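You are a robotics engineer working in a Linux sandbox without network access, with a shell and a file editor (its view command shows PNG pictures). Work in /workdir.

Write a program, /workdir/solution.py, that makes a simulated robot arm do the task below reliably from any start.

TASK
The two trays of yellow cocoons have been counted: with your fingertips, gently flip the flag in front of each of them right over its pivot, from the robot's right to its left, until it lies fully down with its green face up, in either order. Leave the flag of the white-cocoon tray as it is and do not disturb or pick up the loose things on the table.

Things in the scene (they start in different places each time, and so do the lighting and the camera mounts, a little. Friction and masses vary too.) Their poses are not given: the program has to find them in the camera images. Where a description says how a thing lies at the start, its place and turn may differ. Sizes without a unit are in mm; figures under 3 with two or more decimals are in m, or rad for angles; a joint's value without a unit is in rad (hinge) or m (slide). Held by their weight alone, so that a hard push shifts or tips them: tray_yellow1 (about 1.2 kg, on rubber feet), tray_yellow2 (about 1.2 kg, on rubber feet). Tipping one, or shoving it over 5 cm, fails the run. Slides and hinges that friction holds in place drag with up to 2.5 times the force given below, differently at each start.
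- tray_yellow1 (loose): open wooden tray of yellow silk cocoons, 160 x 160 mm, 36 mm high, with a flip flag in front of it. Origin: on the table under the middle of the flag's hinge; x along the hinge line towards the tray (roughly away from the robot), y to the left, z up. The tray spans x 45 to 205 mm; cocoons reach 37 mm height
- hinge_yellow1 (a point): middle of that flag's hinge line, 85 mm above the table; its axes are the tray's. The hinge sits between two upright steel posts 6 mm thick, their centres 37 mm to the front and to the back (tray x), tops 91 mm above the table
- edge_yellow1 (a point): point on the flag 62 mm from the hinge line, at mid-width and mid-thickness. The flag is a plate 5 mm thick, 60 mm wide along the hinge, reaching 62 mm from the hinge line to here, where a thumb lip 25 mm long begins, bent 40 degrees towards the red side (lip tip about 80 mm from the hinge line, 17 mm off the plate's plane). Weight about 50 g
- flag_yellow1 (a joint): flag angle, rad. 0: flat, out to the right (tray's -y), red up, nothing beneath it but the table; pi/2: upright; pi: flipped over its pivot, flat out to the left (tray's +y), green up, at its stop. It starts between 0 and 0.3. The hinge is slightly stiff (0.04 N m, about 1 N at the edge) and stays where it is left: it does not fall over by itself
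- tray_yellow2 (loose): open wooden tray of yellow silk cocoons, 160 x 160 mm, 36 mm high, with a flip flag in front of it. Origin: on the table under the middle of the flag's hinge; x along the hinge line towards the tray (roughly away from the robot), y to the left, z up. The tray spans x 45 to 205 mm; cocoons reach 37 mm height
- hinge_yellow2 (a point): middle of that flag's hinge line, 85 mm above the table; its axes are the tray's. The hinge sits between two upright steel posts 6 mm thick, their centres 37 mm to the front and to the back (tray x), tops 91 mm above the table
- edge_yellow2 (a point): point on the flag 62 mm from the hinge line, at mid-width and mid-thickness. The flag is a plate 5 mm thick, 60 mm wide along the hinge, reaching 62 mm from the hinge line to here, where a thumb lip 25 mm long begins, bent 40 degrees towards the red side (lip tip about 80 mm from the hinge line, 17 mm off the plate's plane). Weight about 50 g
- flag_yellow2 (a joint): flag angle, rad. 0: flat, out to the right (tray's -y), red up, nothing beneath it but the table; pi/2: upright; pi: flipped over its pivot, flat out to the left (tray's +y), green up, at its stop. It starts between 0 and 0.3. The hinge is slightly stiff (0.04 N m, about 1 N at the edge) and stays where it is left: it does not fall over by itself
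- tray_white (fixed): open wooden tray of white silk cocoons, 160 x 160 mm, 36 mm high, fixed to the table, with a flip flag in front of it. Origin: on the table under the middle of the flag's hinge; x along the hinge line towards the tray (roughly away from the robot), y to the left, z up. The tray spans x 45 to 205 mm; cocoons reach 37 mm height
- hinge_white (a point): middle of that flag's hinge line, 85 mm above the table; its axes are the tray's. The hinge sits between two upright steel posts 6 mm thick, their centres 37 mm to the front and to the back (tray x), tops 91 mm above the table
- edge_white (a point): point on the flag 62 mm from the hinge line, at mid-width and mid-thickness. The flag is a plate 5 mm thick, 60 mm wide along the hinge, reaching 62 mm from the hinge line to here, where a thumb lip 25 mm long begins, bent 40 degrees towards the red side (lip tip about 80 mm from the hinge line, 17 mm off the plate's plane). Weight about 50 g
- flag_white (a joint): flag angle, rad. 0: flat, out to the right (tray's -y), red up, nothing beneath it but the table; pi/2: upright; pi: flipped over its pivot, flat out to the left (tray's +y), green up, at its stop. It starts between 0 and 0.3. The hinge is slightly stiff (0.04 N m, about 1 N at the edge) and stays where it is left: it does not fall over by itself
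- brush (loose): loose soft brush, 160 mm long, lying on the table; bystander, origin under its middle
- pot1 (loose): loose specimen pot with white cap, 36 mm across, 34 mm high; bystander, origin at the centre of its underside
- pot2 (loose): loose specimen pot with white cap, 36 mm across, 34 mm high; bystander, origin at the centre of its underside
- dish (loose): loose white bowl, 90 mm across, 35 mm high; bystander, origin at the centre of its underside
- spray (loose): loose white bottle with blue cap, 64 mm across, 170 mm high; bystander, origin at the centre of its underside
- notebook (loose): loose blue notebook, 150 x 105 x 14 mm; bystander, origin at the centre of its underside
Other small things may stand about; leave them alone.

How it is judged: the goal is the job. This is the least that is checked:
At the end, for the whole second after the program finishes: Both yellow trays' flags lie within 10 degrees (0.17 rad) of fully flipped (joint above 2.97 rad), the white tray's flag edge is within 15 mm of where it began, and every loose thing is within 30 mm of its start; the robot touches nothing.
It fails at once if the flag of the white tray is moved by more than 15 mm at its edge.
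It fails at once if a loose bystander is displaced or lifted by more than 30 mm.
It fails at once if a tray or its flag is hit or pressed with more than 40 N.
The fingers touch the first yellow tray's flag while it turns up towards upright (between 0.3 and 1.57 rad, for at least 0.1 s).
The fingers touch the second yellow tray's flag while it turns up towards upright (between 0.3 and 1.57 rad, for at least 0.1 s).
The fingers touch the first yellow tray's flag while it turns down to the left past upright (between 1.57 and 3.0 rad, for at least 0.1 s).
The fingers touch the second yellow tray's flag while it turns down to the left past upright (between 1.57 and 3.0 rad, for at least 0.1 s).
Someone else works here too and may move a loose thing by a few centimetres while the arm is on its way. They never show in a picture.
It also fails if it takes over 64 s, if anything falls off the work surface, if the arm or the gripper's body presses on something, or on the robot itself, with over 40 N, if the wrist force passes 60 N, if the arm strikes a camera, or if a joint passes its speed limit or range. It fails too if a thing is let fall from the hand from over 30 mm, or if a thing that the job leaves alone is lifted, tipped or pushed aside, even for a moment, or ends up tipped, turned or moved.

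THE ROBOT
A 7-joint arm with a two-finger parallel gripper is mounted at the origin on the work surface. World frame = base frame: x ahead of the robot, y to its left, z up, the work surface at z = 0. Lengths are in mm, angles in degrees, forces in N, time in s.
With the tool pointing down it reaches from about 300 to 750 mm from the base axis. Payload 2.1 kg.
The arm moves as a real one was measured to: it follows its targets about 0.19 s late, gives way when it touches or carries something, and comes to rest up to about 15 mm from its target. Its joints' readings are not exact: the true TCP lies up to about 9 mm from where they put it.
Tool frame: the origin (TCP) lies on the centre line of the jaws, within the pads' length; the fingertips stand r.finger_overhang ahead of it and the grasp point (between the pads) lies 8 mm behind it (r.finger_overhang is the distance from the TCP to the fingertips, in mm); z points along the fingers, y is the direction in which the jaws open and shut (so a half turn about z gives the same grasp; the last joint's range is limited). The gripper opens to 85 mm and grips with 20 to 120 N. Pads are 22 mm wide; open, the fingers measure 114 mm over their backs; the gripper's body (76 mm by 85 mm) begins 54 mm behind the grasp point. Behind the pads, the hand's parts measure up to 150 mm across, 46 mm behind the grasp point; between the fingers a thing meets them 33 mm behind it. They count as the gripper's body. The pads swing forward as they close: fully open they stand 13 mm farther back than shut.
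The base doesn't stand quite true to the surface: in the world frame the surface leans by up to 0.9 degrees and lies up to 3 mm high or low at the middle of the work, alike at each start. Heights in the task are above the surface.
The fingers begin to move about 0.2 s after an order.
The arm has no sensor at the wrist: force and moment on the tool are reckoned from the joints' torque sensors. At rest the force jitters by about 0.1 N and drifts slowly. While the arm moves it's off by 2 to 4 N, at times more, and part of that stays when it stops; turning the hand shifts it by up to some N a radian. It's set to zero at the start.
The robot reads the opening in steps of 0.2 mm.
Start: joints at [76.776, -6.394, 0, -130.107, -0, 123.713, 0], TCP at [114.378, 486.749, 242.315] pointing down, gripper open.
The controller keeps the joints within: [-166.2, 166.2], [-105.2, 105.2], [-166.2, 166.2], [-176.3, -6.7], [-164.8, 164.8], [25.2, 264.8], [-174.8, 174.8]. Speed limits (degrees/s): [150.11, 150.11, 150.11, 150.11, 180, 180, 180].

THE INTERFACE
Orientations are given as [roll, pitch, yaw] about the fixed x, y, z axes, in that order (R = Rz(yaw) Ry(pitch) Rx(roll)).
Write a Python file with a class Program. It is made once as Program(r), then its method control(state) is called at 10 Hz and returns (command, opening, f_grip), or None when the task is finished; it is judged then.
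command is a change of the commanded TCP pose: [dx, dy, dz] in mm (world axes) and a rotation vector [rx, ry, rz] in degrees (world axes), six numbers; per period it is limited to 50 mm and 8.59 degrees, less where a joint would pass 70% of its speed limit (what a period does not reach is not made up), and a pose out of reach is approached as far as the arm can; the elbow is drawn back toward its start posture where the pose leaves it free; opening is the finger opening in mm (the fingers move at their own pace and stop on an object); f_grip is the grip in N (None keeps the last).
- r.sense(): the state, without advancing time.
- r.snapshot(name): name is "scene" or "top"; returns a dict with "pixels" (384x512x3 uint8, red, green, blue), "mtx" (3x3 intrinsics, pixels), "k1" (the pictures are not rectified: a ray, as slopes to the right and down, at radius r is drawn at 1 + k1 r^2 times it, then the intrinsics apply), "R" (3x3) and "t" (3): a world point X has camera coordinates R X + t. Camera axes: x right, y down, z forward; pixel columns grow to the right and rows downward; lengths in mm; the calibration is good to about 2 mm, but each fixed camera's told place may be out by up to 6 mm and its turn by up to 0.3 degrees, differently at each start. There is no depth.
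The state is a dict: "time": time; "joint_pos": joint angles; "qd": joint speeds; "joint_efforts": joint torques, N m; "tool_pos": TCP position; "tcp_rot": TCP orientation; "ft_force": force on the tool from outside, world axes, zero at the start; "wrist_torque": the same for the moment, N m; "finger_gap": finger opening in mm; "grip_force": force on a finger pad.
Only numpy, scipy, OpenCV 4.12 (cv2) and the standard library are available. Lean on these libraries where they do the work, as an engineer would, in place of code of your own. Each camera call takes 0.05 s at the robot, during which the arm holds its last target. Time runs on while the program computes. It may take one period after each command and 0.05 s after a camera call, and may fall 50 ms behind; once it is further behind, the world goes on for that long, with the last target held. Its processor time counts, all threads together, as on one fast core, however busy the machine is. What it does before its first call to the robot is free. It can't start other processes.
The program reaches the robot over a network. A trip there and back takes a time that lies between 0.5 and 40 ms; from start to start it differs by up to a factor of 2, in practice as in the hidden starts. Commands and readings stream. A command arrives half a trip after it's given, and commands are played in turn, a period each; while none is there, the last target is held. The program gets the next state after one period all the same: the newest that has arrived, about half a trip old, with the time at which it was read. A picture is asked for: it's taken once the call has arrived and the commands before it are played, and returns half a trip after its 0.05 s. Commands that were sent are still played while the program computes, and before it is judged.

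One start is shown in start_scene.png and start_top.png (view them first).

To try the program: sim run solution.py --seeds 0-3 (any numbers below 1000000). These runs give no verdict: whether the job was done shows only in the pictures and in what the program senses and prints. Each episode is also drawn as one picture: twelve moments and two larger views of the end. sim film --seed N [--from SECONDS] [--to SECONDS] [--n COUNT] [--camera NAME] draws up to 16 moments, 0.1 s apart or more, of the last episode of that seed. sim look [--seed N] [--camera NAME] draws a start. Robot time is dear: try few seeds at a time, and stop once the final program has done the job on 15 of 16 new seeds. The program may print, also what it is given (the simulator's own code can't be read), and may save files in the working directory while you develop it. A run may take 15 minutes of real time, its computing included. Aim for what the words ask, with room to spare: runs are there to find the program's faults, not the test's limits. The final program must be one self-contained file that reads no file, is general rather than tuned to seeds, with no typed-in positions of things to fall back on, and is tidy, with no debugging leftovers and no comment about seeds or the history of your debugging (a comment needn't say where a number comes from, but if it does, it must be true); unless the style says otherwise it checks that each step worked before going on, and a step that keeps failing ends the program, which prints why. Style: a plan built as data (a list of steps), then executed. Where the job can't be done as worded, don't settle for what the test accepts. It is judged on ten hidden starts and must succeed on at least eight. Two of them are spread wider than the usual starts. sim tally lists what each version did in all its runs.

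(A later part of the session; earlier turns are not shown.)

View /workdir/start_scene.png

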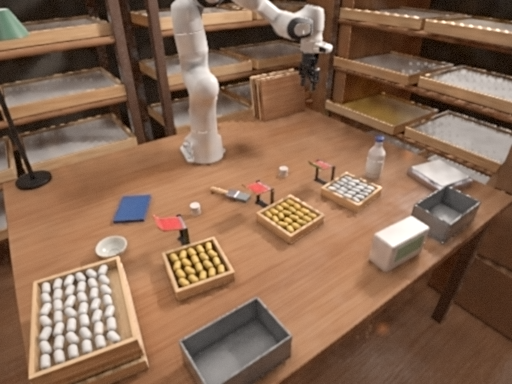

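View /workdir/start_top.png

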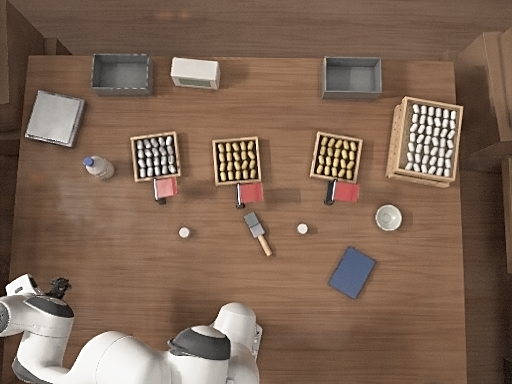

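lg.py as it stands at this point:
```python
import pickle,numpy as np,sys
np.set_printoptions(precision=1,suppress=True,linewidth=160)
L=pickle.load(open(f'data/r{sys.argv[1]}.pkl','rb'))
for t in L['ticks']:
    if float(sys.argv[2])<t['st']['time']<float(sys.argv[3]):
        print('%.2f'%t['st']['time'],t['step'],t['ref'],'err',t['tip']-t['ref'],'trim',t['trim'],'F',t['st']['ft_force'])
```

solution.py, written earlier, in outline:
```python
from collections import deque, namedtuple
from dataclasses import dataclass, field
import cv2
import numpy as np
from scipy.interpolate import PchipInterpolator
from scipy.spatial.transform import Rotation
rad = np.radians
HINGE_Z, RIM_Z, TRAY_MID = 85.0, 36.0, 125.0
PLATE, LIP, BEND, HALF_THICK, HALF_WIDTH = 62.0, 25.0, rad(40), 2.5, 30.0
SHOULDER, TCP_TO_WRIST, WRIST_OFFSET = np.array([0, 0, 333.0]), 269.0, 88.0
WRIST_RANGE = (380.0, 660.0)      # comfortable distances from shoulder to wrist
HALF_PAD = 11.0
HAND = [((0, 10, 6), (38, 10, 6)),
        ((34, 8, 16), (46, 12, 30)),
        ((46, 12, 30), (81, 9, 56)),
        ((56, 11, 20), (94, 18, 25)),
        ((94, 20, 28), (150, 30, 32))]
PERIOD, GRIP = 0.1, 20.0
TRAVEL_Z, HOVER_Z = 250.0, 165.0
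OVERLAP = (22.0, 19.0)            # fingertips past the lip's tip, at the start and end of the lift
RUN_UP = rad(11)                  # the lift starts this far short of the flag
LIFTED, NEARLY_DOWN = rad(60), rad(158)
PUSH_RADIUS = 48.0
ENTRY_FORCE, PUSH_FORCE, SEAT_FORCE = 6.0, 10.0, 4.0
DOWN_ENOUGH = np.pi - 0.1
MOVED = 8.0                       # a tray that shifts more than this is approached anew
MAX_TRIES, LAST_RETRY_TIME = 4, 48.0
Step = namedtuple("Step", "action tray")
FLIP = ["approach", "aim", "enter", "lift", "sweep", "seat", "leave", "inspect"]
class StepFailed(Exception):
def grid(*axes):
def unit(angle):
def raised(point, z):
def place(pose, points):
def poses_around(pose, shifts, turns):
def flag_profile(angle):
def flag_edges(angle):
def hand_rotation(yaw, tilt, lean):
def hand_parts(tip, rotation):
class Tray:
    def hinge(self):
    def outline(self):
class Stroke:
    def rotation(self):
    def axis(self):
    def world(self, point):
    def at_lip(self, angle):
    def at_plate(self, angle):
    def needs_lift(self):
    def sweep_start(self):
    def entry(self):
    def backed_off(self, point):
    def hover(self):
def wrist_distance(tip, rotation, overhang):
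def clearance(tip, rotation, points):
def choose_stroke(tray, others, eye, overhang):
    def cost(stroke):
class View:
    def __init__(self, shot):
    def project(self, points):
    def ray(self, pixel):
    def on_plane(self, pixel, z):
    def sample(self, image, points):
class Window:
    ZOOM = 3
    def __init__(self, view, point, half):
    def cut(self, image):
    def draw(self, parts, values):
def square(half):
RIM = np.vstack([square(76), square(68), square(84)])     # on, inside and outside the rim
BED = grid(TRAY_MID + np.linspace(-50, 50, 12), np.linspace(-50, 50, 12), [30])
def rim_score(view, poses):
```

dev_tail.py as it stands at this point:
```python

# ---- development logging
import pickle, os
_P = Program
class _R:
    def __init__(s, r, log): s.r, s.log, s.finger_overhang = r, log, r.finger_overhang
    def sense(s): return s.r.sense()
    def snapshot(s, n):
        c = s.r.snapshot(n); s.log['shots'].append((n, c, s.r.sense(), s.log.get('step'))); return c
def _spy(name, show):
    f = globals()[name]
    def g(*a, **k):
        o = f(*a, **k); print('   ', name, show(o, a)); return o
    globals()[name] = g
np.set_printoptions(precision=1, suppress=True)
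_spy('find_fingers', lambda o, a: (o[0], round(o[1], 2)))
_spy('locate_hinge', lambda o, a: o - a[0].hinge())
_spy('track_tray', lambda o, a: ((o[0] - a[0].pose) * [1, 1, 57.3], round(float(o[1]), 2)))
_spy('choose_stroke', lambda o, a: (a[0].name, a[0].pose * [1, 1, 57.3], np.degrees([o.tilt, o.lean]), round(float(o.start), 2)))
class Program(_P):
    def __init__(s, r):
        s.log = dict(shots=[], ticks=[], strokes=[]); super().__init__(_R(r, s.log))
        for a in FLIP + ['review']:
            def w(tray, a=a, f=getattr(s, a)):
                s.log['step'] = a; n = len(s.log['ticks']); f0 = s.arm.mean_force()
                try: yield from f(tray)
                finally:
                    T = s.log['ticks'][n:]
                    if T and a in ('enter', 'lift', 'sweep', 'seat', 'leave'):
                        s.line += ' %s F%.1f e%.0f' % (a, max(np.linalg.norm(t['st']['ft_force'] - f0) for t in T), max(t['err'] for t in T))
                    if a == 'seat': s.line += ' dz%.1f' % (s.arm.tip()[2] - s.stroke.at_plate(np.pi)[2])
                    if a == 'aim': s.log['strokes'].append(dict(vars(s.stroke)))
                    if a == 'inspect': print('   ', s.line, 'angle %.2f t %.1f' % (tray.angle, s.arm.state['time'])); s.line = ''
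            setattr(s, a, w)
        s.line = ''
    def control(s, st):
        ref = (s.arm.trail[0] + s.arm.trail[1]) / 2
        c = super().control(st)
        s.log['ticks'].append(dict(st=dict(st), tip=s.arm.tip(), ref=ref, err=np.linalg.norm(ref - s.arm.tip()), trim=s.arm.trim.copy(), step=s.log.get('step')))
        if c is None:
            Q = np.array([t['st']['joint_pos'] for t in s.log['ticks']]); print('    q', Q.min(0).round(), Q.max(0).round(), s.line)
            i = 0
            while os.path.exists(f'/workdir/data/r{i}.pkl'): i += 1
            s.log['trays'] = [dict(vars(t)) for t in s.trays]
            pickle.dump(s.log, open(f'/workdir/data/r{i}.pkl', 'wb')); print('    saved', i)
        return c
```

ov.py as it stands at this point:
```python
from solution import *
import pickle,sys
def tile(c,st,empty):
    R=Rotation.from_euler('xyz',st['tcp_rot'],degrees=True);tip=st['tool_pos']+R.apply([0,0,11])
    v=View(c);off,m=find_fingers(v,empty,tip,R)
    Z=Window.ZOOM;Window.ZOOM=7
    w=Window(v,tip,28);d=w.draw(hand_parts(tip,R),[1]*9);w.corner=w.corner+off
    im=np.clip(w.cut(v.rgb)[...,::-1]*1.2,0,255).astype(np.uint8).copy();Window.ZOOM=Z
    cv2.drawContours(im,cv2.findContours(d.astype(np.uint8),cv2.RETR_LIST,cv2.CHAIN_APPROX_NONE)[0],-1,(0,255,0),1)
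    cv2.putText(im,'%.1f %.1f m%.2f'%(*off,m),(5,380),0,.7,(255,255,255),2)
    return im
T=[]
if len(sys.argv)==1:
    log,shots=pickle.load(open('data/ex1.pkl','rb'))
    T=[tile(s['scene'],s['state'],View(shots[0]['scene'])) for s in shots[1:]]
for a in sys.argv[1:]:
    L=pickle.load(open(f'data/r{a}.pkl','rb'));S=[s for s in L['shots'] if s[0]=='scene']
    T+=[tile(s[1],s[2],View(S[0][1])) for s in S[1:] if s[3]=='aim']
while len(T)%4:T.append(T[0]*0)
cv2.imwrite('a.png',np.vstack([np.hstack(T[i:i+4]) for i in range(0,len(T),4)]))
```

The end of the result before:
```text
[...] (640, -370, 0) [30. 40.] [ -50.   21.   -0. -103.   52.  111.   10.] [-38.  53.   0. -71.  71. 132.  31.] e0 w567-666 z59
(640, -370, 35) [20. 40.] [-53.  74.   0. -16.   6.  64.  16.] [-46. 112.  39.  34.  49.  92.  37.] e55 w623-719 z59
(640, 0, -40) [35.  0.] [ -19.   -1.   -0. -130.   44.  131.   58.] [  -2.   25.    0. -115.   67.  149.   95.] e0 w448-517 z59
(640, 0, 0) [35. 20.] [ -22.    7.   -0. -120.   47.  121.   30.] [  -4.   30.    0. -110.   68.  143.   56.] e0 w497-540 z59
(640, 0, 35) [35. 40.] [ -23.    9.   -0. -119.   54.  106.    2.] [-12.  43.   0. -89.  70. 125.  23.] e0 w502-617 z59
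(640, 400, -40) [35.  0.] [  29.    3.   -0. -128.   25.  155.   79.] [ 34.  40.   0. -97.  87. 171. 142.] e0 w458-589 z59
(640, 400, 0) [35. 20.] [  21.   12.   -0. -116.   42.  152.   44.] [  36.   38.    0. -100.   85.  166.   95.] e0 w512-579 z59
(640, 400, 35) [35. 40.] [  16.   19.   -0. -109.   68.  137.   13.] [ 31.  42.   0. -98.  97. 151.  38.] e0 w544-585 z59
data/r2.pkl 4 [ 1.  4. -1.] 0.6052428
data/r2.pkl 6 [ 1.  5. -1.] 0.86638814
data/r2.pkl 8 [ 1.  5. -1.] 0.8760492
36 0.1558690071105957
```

```bash
cd /workdir; python3 - <<'E'
s=open('dev_tail.py').read()
s=s.replace("_spy('track_tray', lambda o, a: ((o[0] - a[0].pose) * [1, 1, 57.3], round(float(o[1]), 2)))","""_spy('track_tray', lambda o, a: (a[0].name, (o[0] - a[0].pose) * [1, 1, 57.3], round(float(o[1]), 2)) if np.linalg.norm((o[0] - a[0].pose)[:2]) > 2.5 or o[1] < 0.55 else None)
_spy('read_flag', lambda o, a: '%.2f fit %.1f' % o)""")
s=s.replace("o = f(*a, **k); print('   ', name, show(o, a)); return o","o = f(*a, **k); t = show(o, a)\n        if t is not None: print('   ', name, t)\n        return o")
open('dev_tail.py','w').write(s)
E
cat solution.py dev_tail.py > dev.py; sim run dev.py --seeds 2,4,9,11 || sim run dev.py --seeds 6-9
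```

```text
seed 2: ran (38.79 s, 1.93 s of it while the program computed)
  peaks (forces smoothed over 0.04 s; joint_speed as a share of its limit): {'wrist_N': 7.79, 'joint_speed': 0.24}
  printed:
        choose_stroke ('left', array([391.4, 351.7, -17.6]), array([35.,  0.]), 0.28)
        find_fingers (array([ 0., -2.]), 0.96)
        locate_hinge [ 0.8 -5.2 -3.2]
        read_flag 0.87 fit 0.0
        track_tray ('left', array([-0.5, -2.5,  1.1]), 0.66)
        read_flag 3.14 fit 2.1
         enter F2.2 e7 lift F4.4 e10 sweep F3.1 e7 seat F4.6 e9 dz-4.1 leave F6.7 e16 angle 3.14 t 19.8
        choose_stroke ('middle', array([538.2,  -1.1,  -7.1]), array([35., 10.]), 0.2)
        find_fingers (array([ 2. , -2.7]), 0.95)
        locate_hinge [ -3.1 -10.   -1.8]
        read_flag 0.81 fit 0.0
        read_flag 3.14 fit 8.4
         enter F2.0 e8 lift F3.3 e10 sweep F4.4 e10 seat F6.5 e8 dz-4.3 leave F7.9 e12 angle 3.14 t 37.2
    Both yellow trays' flags are down, green face up.
        q [ -24.  -31.  -35. -164.   -0.  114.   -0.] [  77.   18.    9. -126.   94.  164.  109.] 
        saved 6
seed 4: ran (37.61 s, 1.99 s of it while the program computed)
  peaks (forces smoothed over 0.04 s; joint_speed as a share of its limit): {'wrist_N': 6.27, 'joint_speed': 0.26}
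  printed:
        choose_stroke ('left', array([548.2, 357.6, -23.4]), array([35.,  0.]), 0.32)
        find_fingers (array([-1.3, -4.3]), 0.93)
        locate_hinge [12.6 -0.1 -7.1]
        read_flag 0.93 fit 0.0
        read_flag 3.14 fit 2.9
         enter F2.2 e8 lift F4.7 e12 sweep F4.6 e8 seat F6.0 e9 dz1.9 leave F5.1 e18 angle 3.14 t 19.4
        choose_stroke ('middle', array([647.5,  85. ,  -6.5]), array([35., 10.]), 0.34)
        find_fingers (array([ 1., -4.]), 0.96)
        locate_hinge [ 6.9 -4.  -4.5]
        read_flag 0.89 fit 0.0
        read_flag 3.14 fit 6.9
         enter F1.8 e9 lift F3.2 e9 sweep F4.5 e8 seat F4.9 e8 dz-0.6 leave F6.7 e16 angle 3.14 t 36.1
    Both yellow trays' flags are down, green face up.
        q [ -21.   -6.  -16. -139.   -0.  112.   -0.] [  77.   30.   20. -112.   75.  166.  112.] 
        saved 5
seed 9: ran (38.97 s, 1.74 s of it while the program computed)
  peaks (forces smoothed over 0.04 s; joint_speed as a share of its limit): {'wrist_N': 5.95, 'joint_speed': 0.32}
  printed:
        choose_stroke ('middle', array([497. , -32.5, -14.6]), array([35.,  0.]), 0.24)
        find_fingers (array([ 1. , -2.7]), 0.93)
        locate_hinge [-2.2 -7.6 -1.4]
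        read_flag 0.87 fit 0.0
        read_flag 3.14 fit 13.0
         enter F2.3 e9 lift F3.2 e10 sweep F4.3 e10 seat F5.4 e5 dz-5.3 leave F5.0 e14 angle 3.14 t 19.8
        choose_stroke ('right', array([ 426.3, -343.4,   12.7]), array([35., 20.]), 0.34)
        find_fingers (array([ 2.3, -2.7]), 0.95)
        locate_hinge [ -1.3 -10.8  -1.4]
        read_flag 0.83 fit 0.0
        read_flag 3.14 fit 17.2
         enter F2.0 e9 lift F3.4 e9 sweep F3.5 e8 seat F5.3 e13 dz-5.7 leave F6.0 e8 angle 3.14 t 37.5
    Both yellow trays' flags are down, green face up.
        q [ -66.   -7.  -31. -136.   -0.   83.   -0.] [ 77.  45.  14. -74.  50. 134.  65.] 
        saved 7
seed 11: ran (38.85 s, 1.78 s of it while the program computed)
  peaks (forces smoothed over 0.04 s; joint_speed as a share of its limit): {'wrist_N': 8.31, 'joint_speed': 0.25}
  printed:
        choose_stroke ('middle', array([617.7,  37.6,  22.4]), array([35., 30.]), 0.12)
        find_fingers (array([-0.3, -3. ]), 0.96)
        locate_hinge [ 9.2 -6.2 -6.1]
        read_flag 0.85 fit 0.2
        read_flag 3.14 fit 13.2
         enter F2.3 e7 lift F4.7 e10 sweep F5.9 e8 seat F7.2 e12 dz1.3 leave F8.3 e8 angle 3.14 t 19.8
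        choose_stroke ('right', array([ 569.9, -332.6,   -2.3]), array([35., 30.]), 0.22)
        find_fingers (array([ 0. , -1.7]), 0.93)
        locate_hinge [ 4.9 -6.3 -3.2]
        read_flag 0.99 fit 1.0
        read_flag 3.14 fit 26.4
         enter F2.8 e6 lift F3.4 e9 sweep F3.6 e7 seat F6.2 e12 dz-1.6 leave F7.0 e7 angle 3.14 t 37.4
    Both yellow trays' flags are down, green face up.
        q [ -65.   -6.  -22. -130.   -0.  105.   -0.] [ 77.  46.  23. -83.  62. 139.  34.] 
        saved 8
seed 2 drawn, picture: /workdir/pics/film_24_2.png
seed 4 drawn, picture: /workdir/pics/film_24_4.png
seed 9 drawn, picture: /workdir/pics/film_24_9.png
seed 11 drawn, picture: /workdir/pics/film_24_11.png
4 run
```

```bash
cd /workdir; cat > fault1.py <<'E'

# fault injection: aim off to the left on the first try (lands on the flag), low tilt throughout
_lh = locate_hinge; _n = [0]
def locate_hinge(t, *a):
    _n[0] += 1; h = _lh(t, *a)
    return h + (place([0, 0, t.pose[2]], [[0, 30, 0]])[0] if _n[0] == 1 else 0)
_cs = choose_stroke
def choose_stroke(*a):
    k = _cs(*a); k.tilt, k.lean = rad(20), rad(40 if k.hinge[1] < -100 else 10); return k
E
cat > fault2.py <<'E'

# fault injection: abort part-way, twice
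_sw = _P.sweep; _n = [0]
def sweep(self, tray):
    _n[0] += 1
    for i, c in enumerate(_sw(self, tray)):
        if _n[0] == 1 and i == 14: raise StepFailed('injected')
        yield c
_P.sweep = sweep
_li = _P.lift; _m = [0]
def lift(self, tray):
    _m[0] += 1
    for i, c in enumerate(_li(self, tray)):
        if _m[0] == 3 and i == 11: raise StepFailed('injected')
        yield c
_P.lift = lift
E
cat solution.py dev_tail.py fault1.py > dev1.py; cat solution.py dev_tail.py fault2.py > dev2.py; sim run dev1.py --seeds 0; sim run dev2.py --seeds 6; python3 lg.py 8 15.3 18.2
```

```text
seed 0: ran (46.93 s, 2.46 s of it while the program computed)
  peaks (forces smoothed over 0.04 s; joint_speed as a share of its limit): {'wrist_N': 7.5, 'joint_speed': 0.27}
  printed:
        choose_stroke ('middle', array([529.3,  74.2,  -3.4]), array([35., 10.]), 0.24)
        find_fingers (array([ 1. , -4.7]), 0.97)
        locate_hinge [ 1.5 -9.3 -4.1]
    enter failed at the middle tray: the hand met 11 N
        read_flag 0.06 fit 13.1
        choose_stroke ('middle', array([529.3,  74.2,  -3.4]), array([35., 10.]), 0.06)
        find_fingers (array([ 1.3, -4.7]), 0.97)
        locate_hinge [  0.9 -10.2  -4.1]
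        read_flag 0.00 fit 0.0
        read_flag 3.12 fit 5.1
         enter F4.0 e8 leave F7.9 e17 enter F2.4 e9 lift F4.5 e12 sweep F5.4 e11 seat F6.4 e9 dz0.2 leave F8.5 e13 angle 3.12 t 27.3
        choose_stroke ('right', array([ 470.8, -339.1,  -20.5]), array([35.,  0.]), 0.04)
        find_fingers (array([ 0.3, -5.7]), 0.96)
        locate_hinge [ 5.4 -8.7 -4.2]
        read_flag 1.03 fit 9.0
        track_tray ('right', array([ 0.3,  3. , -0.9]), 1.08)
        read_flag 3.10 fit 18.0
         enter F1.6 e7 lift F3.8 e12 sweep F3.5 e10 seat F6.0 e5 dz1.9 leave F5.7 e11 angle 3.10 t 45.4
    Both yellow trays' flags are down, green face up.
        q [ -56.   -9.  -27. -140.   -0.  118.  -13.] [  77.   24.    9. -124.  102.  156.   81.] 
        saved 9
seed 0 drawn, picture: /workdir/pics/film_25_0.png
1 run
seed 6: ran (56.34 s, 3.52 s of it while the program computed)
  peaks (forces smoothed over 0.04 s; joint_speed as a share of its limit): {'wrist_N': 6.81, 'joint_speed': 0.24}
  printed:
        choose_stroke ('left', array([538.5, 193. ,  -7.5]), array([35., 10.]), 0.28)
        find_fingers (array([ 0.7, -2.7]), 0.97)
        locate_hinge [ 6.8 -3.6 -5. ]
        read_flag 0.00 fit 0.0
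    sweep failed at the left tray: injected
        read_flag 1.64 fit 1.1
        choose_stroke ('left', array([538.8, 193. ,  -7.5]), array([40., 10.]), 1.64)
        find_fingers (array([ 0.7, -2.3]), 0.96)
        locate_hinge [ 6.  -3.  -4.4]
        read_flag 3.14 fit 0.4
         enter F2.1 e8 lift F2.8 e10 sweep F3.7 e8 leave F2.8 e12 enter F2.5 e8 sweep F2.0 e5 seat F6.2 e7 dz-2.1 leave F7.0 e16 angle 3.14 t 27.6
        choose_stroke ('right', array([ 485.5, -326.3,   15.2]), array([35., 30.]), 0.28)
        find_fingers (array([ 1.7, -1.7]), 0.96)
        locate_hinge [ 3.6 -3.3 -2.4]
    lift failed at the right tray: injected
        read_flag 0.61 fit 1.2
        choose_stroke ('right', array([ 485.5, -326.3,   15.2]), array([30., 20.]), 0.61)
        find_fingers (array([ 1.7, -2. ]), 0.94)
        locate_hinge [ 4.3 -3.7 -2.8]
        read_flag 0.24 fit 0.0
        read_flag 3.14 fit 13.7
         enter F3.3 e8 lift F3.5 e6 leave F3.4 e9 enter F3.3 e10 lift F2.6 e9 sweep F4.1 e8 seat F5.0 e14 dz-3.1 leave F5.9 e6 angle 3.14 t 54.8
    Both yellow trays' flags are down, green face up.
        q [ -67.   -9.  -24. -140.   -0.   88.   -0.] [ 77.  47.  18. -76.  80. 150.  74.] 
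        saved 10
seed 6 drawn, picture: /workdir/pics/film_26_6.png
1 run
15.38 sweep [610.8  70.4 101.5] err [-1.8  1.5  4.8] trim [-1.8  5.3  0.5] F [ 0.5 -1.5  2.3]
15.48 seat [610.8  70.4 101.5] err [-2.   1.6  4.2] trim [-1.5  5.   0.5] F [ 0.4 -1.2  2.2]
15.58 seat [610.8  70.4 101.5] err [-2.   1.7  4. ] trim [-1.2  4.8  0.5] F [ 0.5 -1.   2.1]
15.68 seat [610.8  70.4 100.9] err [-2.   1.8  4.4] trim [-1.   4.6  0.5] F [ 0.9 -1.   2.1]
15.78 seat [610.8  70.4  99.7] err [-2.2  1.9  5.1] trim [-0.7  4.3  0.5] F [ 1.2 -1.7  2.7]
15.88 seat [610.8  70.4  98.5] err [-2.3  2.2  5.4] trim [-0.4  3.9  0.5] F [ 0.9 -1.5  3.2]
15.98 seat [610.8  70.4  97.3] err [-2.6  2.5  5.5] trim [-0.   3.5  0.5] F [ 0.8 -0.6  2.5]
16.08 seat [610.8  70.4  96.1] err [-2.9  2.9  5.6] trim [0.4 3.  0.5] F [ 1.1 -0.3  2.4]
16.18 seat [610.8  70.4  94.9] err [-3.2  3.1  5.6] trim [1.  2.6 0.5] F [ 1.6 -0.4  2.3]
16.28 seat [610.8  70.4  93.7] err [-3.6  3.3  5.7] trim [1.5 2.1 0.5] F [1.6 0.3 2.2]
16.38 seat [610.8  70.4  92.5] err [-3.7  3.5  5.9] trim [1.9 1.7 0.5] F [1.5 0.4 2.3]
16.48 seat [610.8  70.4  91.3] err [-3.7  3.7  6. ] trim [2.3 1.2 0.5] F [0.4 0.7 2.1]
16.58 seat [610.8  70.4  90.1] err [-3.7  3.9  6. ] trim [2.7 0.7 0.5] F [0.1 0.7 2. ]
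16.68 seat [610.8  70.4  88.9] err [-3.8  4.1  5.9] trim [3.1 0.2 0.5] F [-0.3  0.6  2.7]
16.78 seat [610.8  70.4  87.7] err [-3.8  4.2  5.8] trim [ 3.5 -0.3  0.5] F [-0.8  1.   2.3]
16.88 seat [610.8  70.4  86.5] err [-3.8  4.3  5.7] trim [ 3.9 -0.8  0.5] F [-1.1  2.2  2.3]
16.98 seat [610.8  70.4  85.3] err [-3.9  4.3  5.6] trim [ 4.3 -1.2  0.5] F [-0.7  1.7  2.3]
17.08 seat [610.8  70.4  84.1] err [-3.9  4.2  5.5] trim [ 4.7 -1.6  0.5] F [-1.4  1.6  2.8]
17.18 seat [610.8  70.4  82.9] err [-3.6  4.3  6.4] trim [ 4.9 -2.   0.5] F [-3.9  0.3  5.5]
17.28 seat [610.8  70.4  81.7] err [-3.6  4.3  7.6] trim [ 5.3 -2.5  0.5] F [-4.   0.4  5.5]
17.38 seat [610.8  70.4  80.5] err [-3.6  4.2  8.7] trim [ 5.6 -2.9  0.5] F [-4.   0.6  5.6]
17.48 seat [610.8  70.4  79.3] err [-3.6  4.2  9.8] trim [ 6.  -3.3  0.5] F [-4.   0.7  6.1]
17.58 seat [610.8  70.4  78.1] err [-3.6  4.2 11. ] trim [ 4. -1.  7.] F [-4.2  0.7  7. ]
17.68 leave [607.3  74.6  95. ] err [ 0.1 -0.  -6. ] trim [ 4.  -1.   7.6] F [-4.5  0.6  7.2]
17.78 leave [607.3  74.6  95. ] err [ 0.6  0.3 -4.8] trim [ 3.6 -1.1  7.4] F [-0.8  0.1 -0.3]
17.88 leave [607.8  73.4  96.4] err [ 1.5  0.4 -3. ] trim [ 3.  -1.2  6.8] F [-1.2  0.   0.2]
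17.98 leave [609.4  69.5 100.6] err [ 2.4  0.6 -3.1] trim [ 2.2 -1.4  7.1] F [-0.6  0.2 -0.6]
18.08 leave [611.9  63.3 107.8] err [ 3.4  1.  -4.8] trim [ 1.4 -1.7  8.5] F [-0.8  0.8 -0.5]
18.18 leave [614.5  57.1 116.7] err [ 3.8  1.  -6.3] trim [ 0.7 -1.8 10. ] F [-0.7 -0.2 -0.6]
```

```bash
cd /workdir; cat > ov2.py <<'E'
from solution import *
import pickle,sys
T=[]
for a in sys.argv[1:]:
    L=pickle.load(open(f'data/r{a}.pkl','rb'));S=L['shots'];tr=[Tray(**{k:v for k,v in t.items()}) for t in L['trays']]
    for s in S:
        if s[0]=='scene' and s[3] in('review','inspect'):
            v=View(s[1]);tip=s[2]['tool_pos'];t=min((t for t in tr if t.yellow),key=lambda t:np.linalg.norm(t.pose[:2]-tip[:2]))
            ang,fit=read_flag(v,t)
            P=place(t.pose+t.shift,flag_edges(np.pi));Z=Window.ZOOM;Window.ZOOM=5
            w=Window(v,P[:4].mean(0),26);im=np.clip(w.cut(v.rgb)[...,::-1],0,255).astype(np.uint8).copy()
            for q in (v.project(P)-w.corner)*5: cv2.circle(im,tuple(np.round(q).astype(int)),2,(255,0,255),-1)
            Window.ZOOM=Z;cv2.putText(im,'r%s %.2f f%.1f'%(a,ang,fit),(5,250),0,.7,(255,255,255),2);T.append(im)
while len(T)%6:T.append(T[0]*0)
cv2.imwrite('a.png',np.vstack([np.hstack(T[i:i+6]) for i in range(0,len(T),6)]))
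E
python3 ov2.py 1 3 5 6 7 8 9 10
```

View /workdir/a.png

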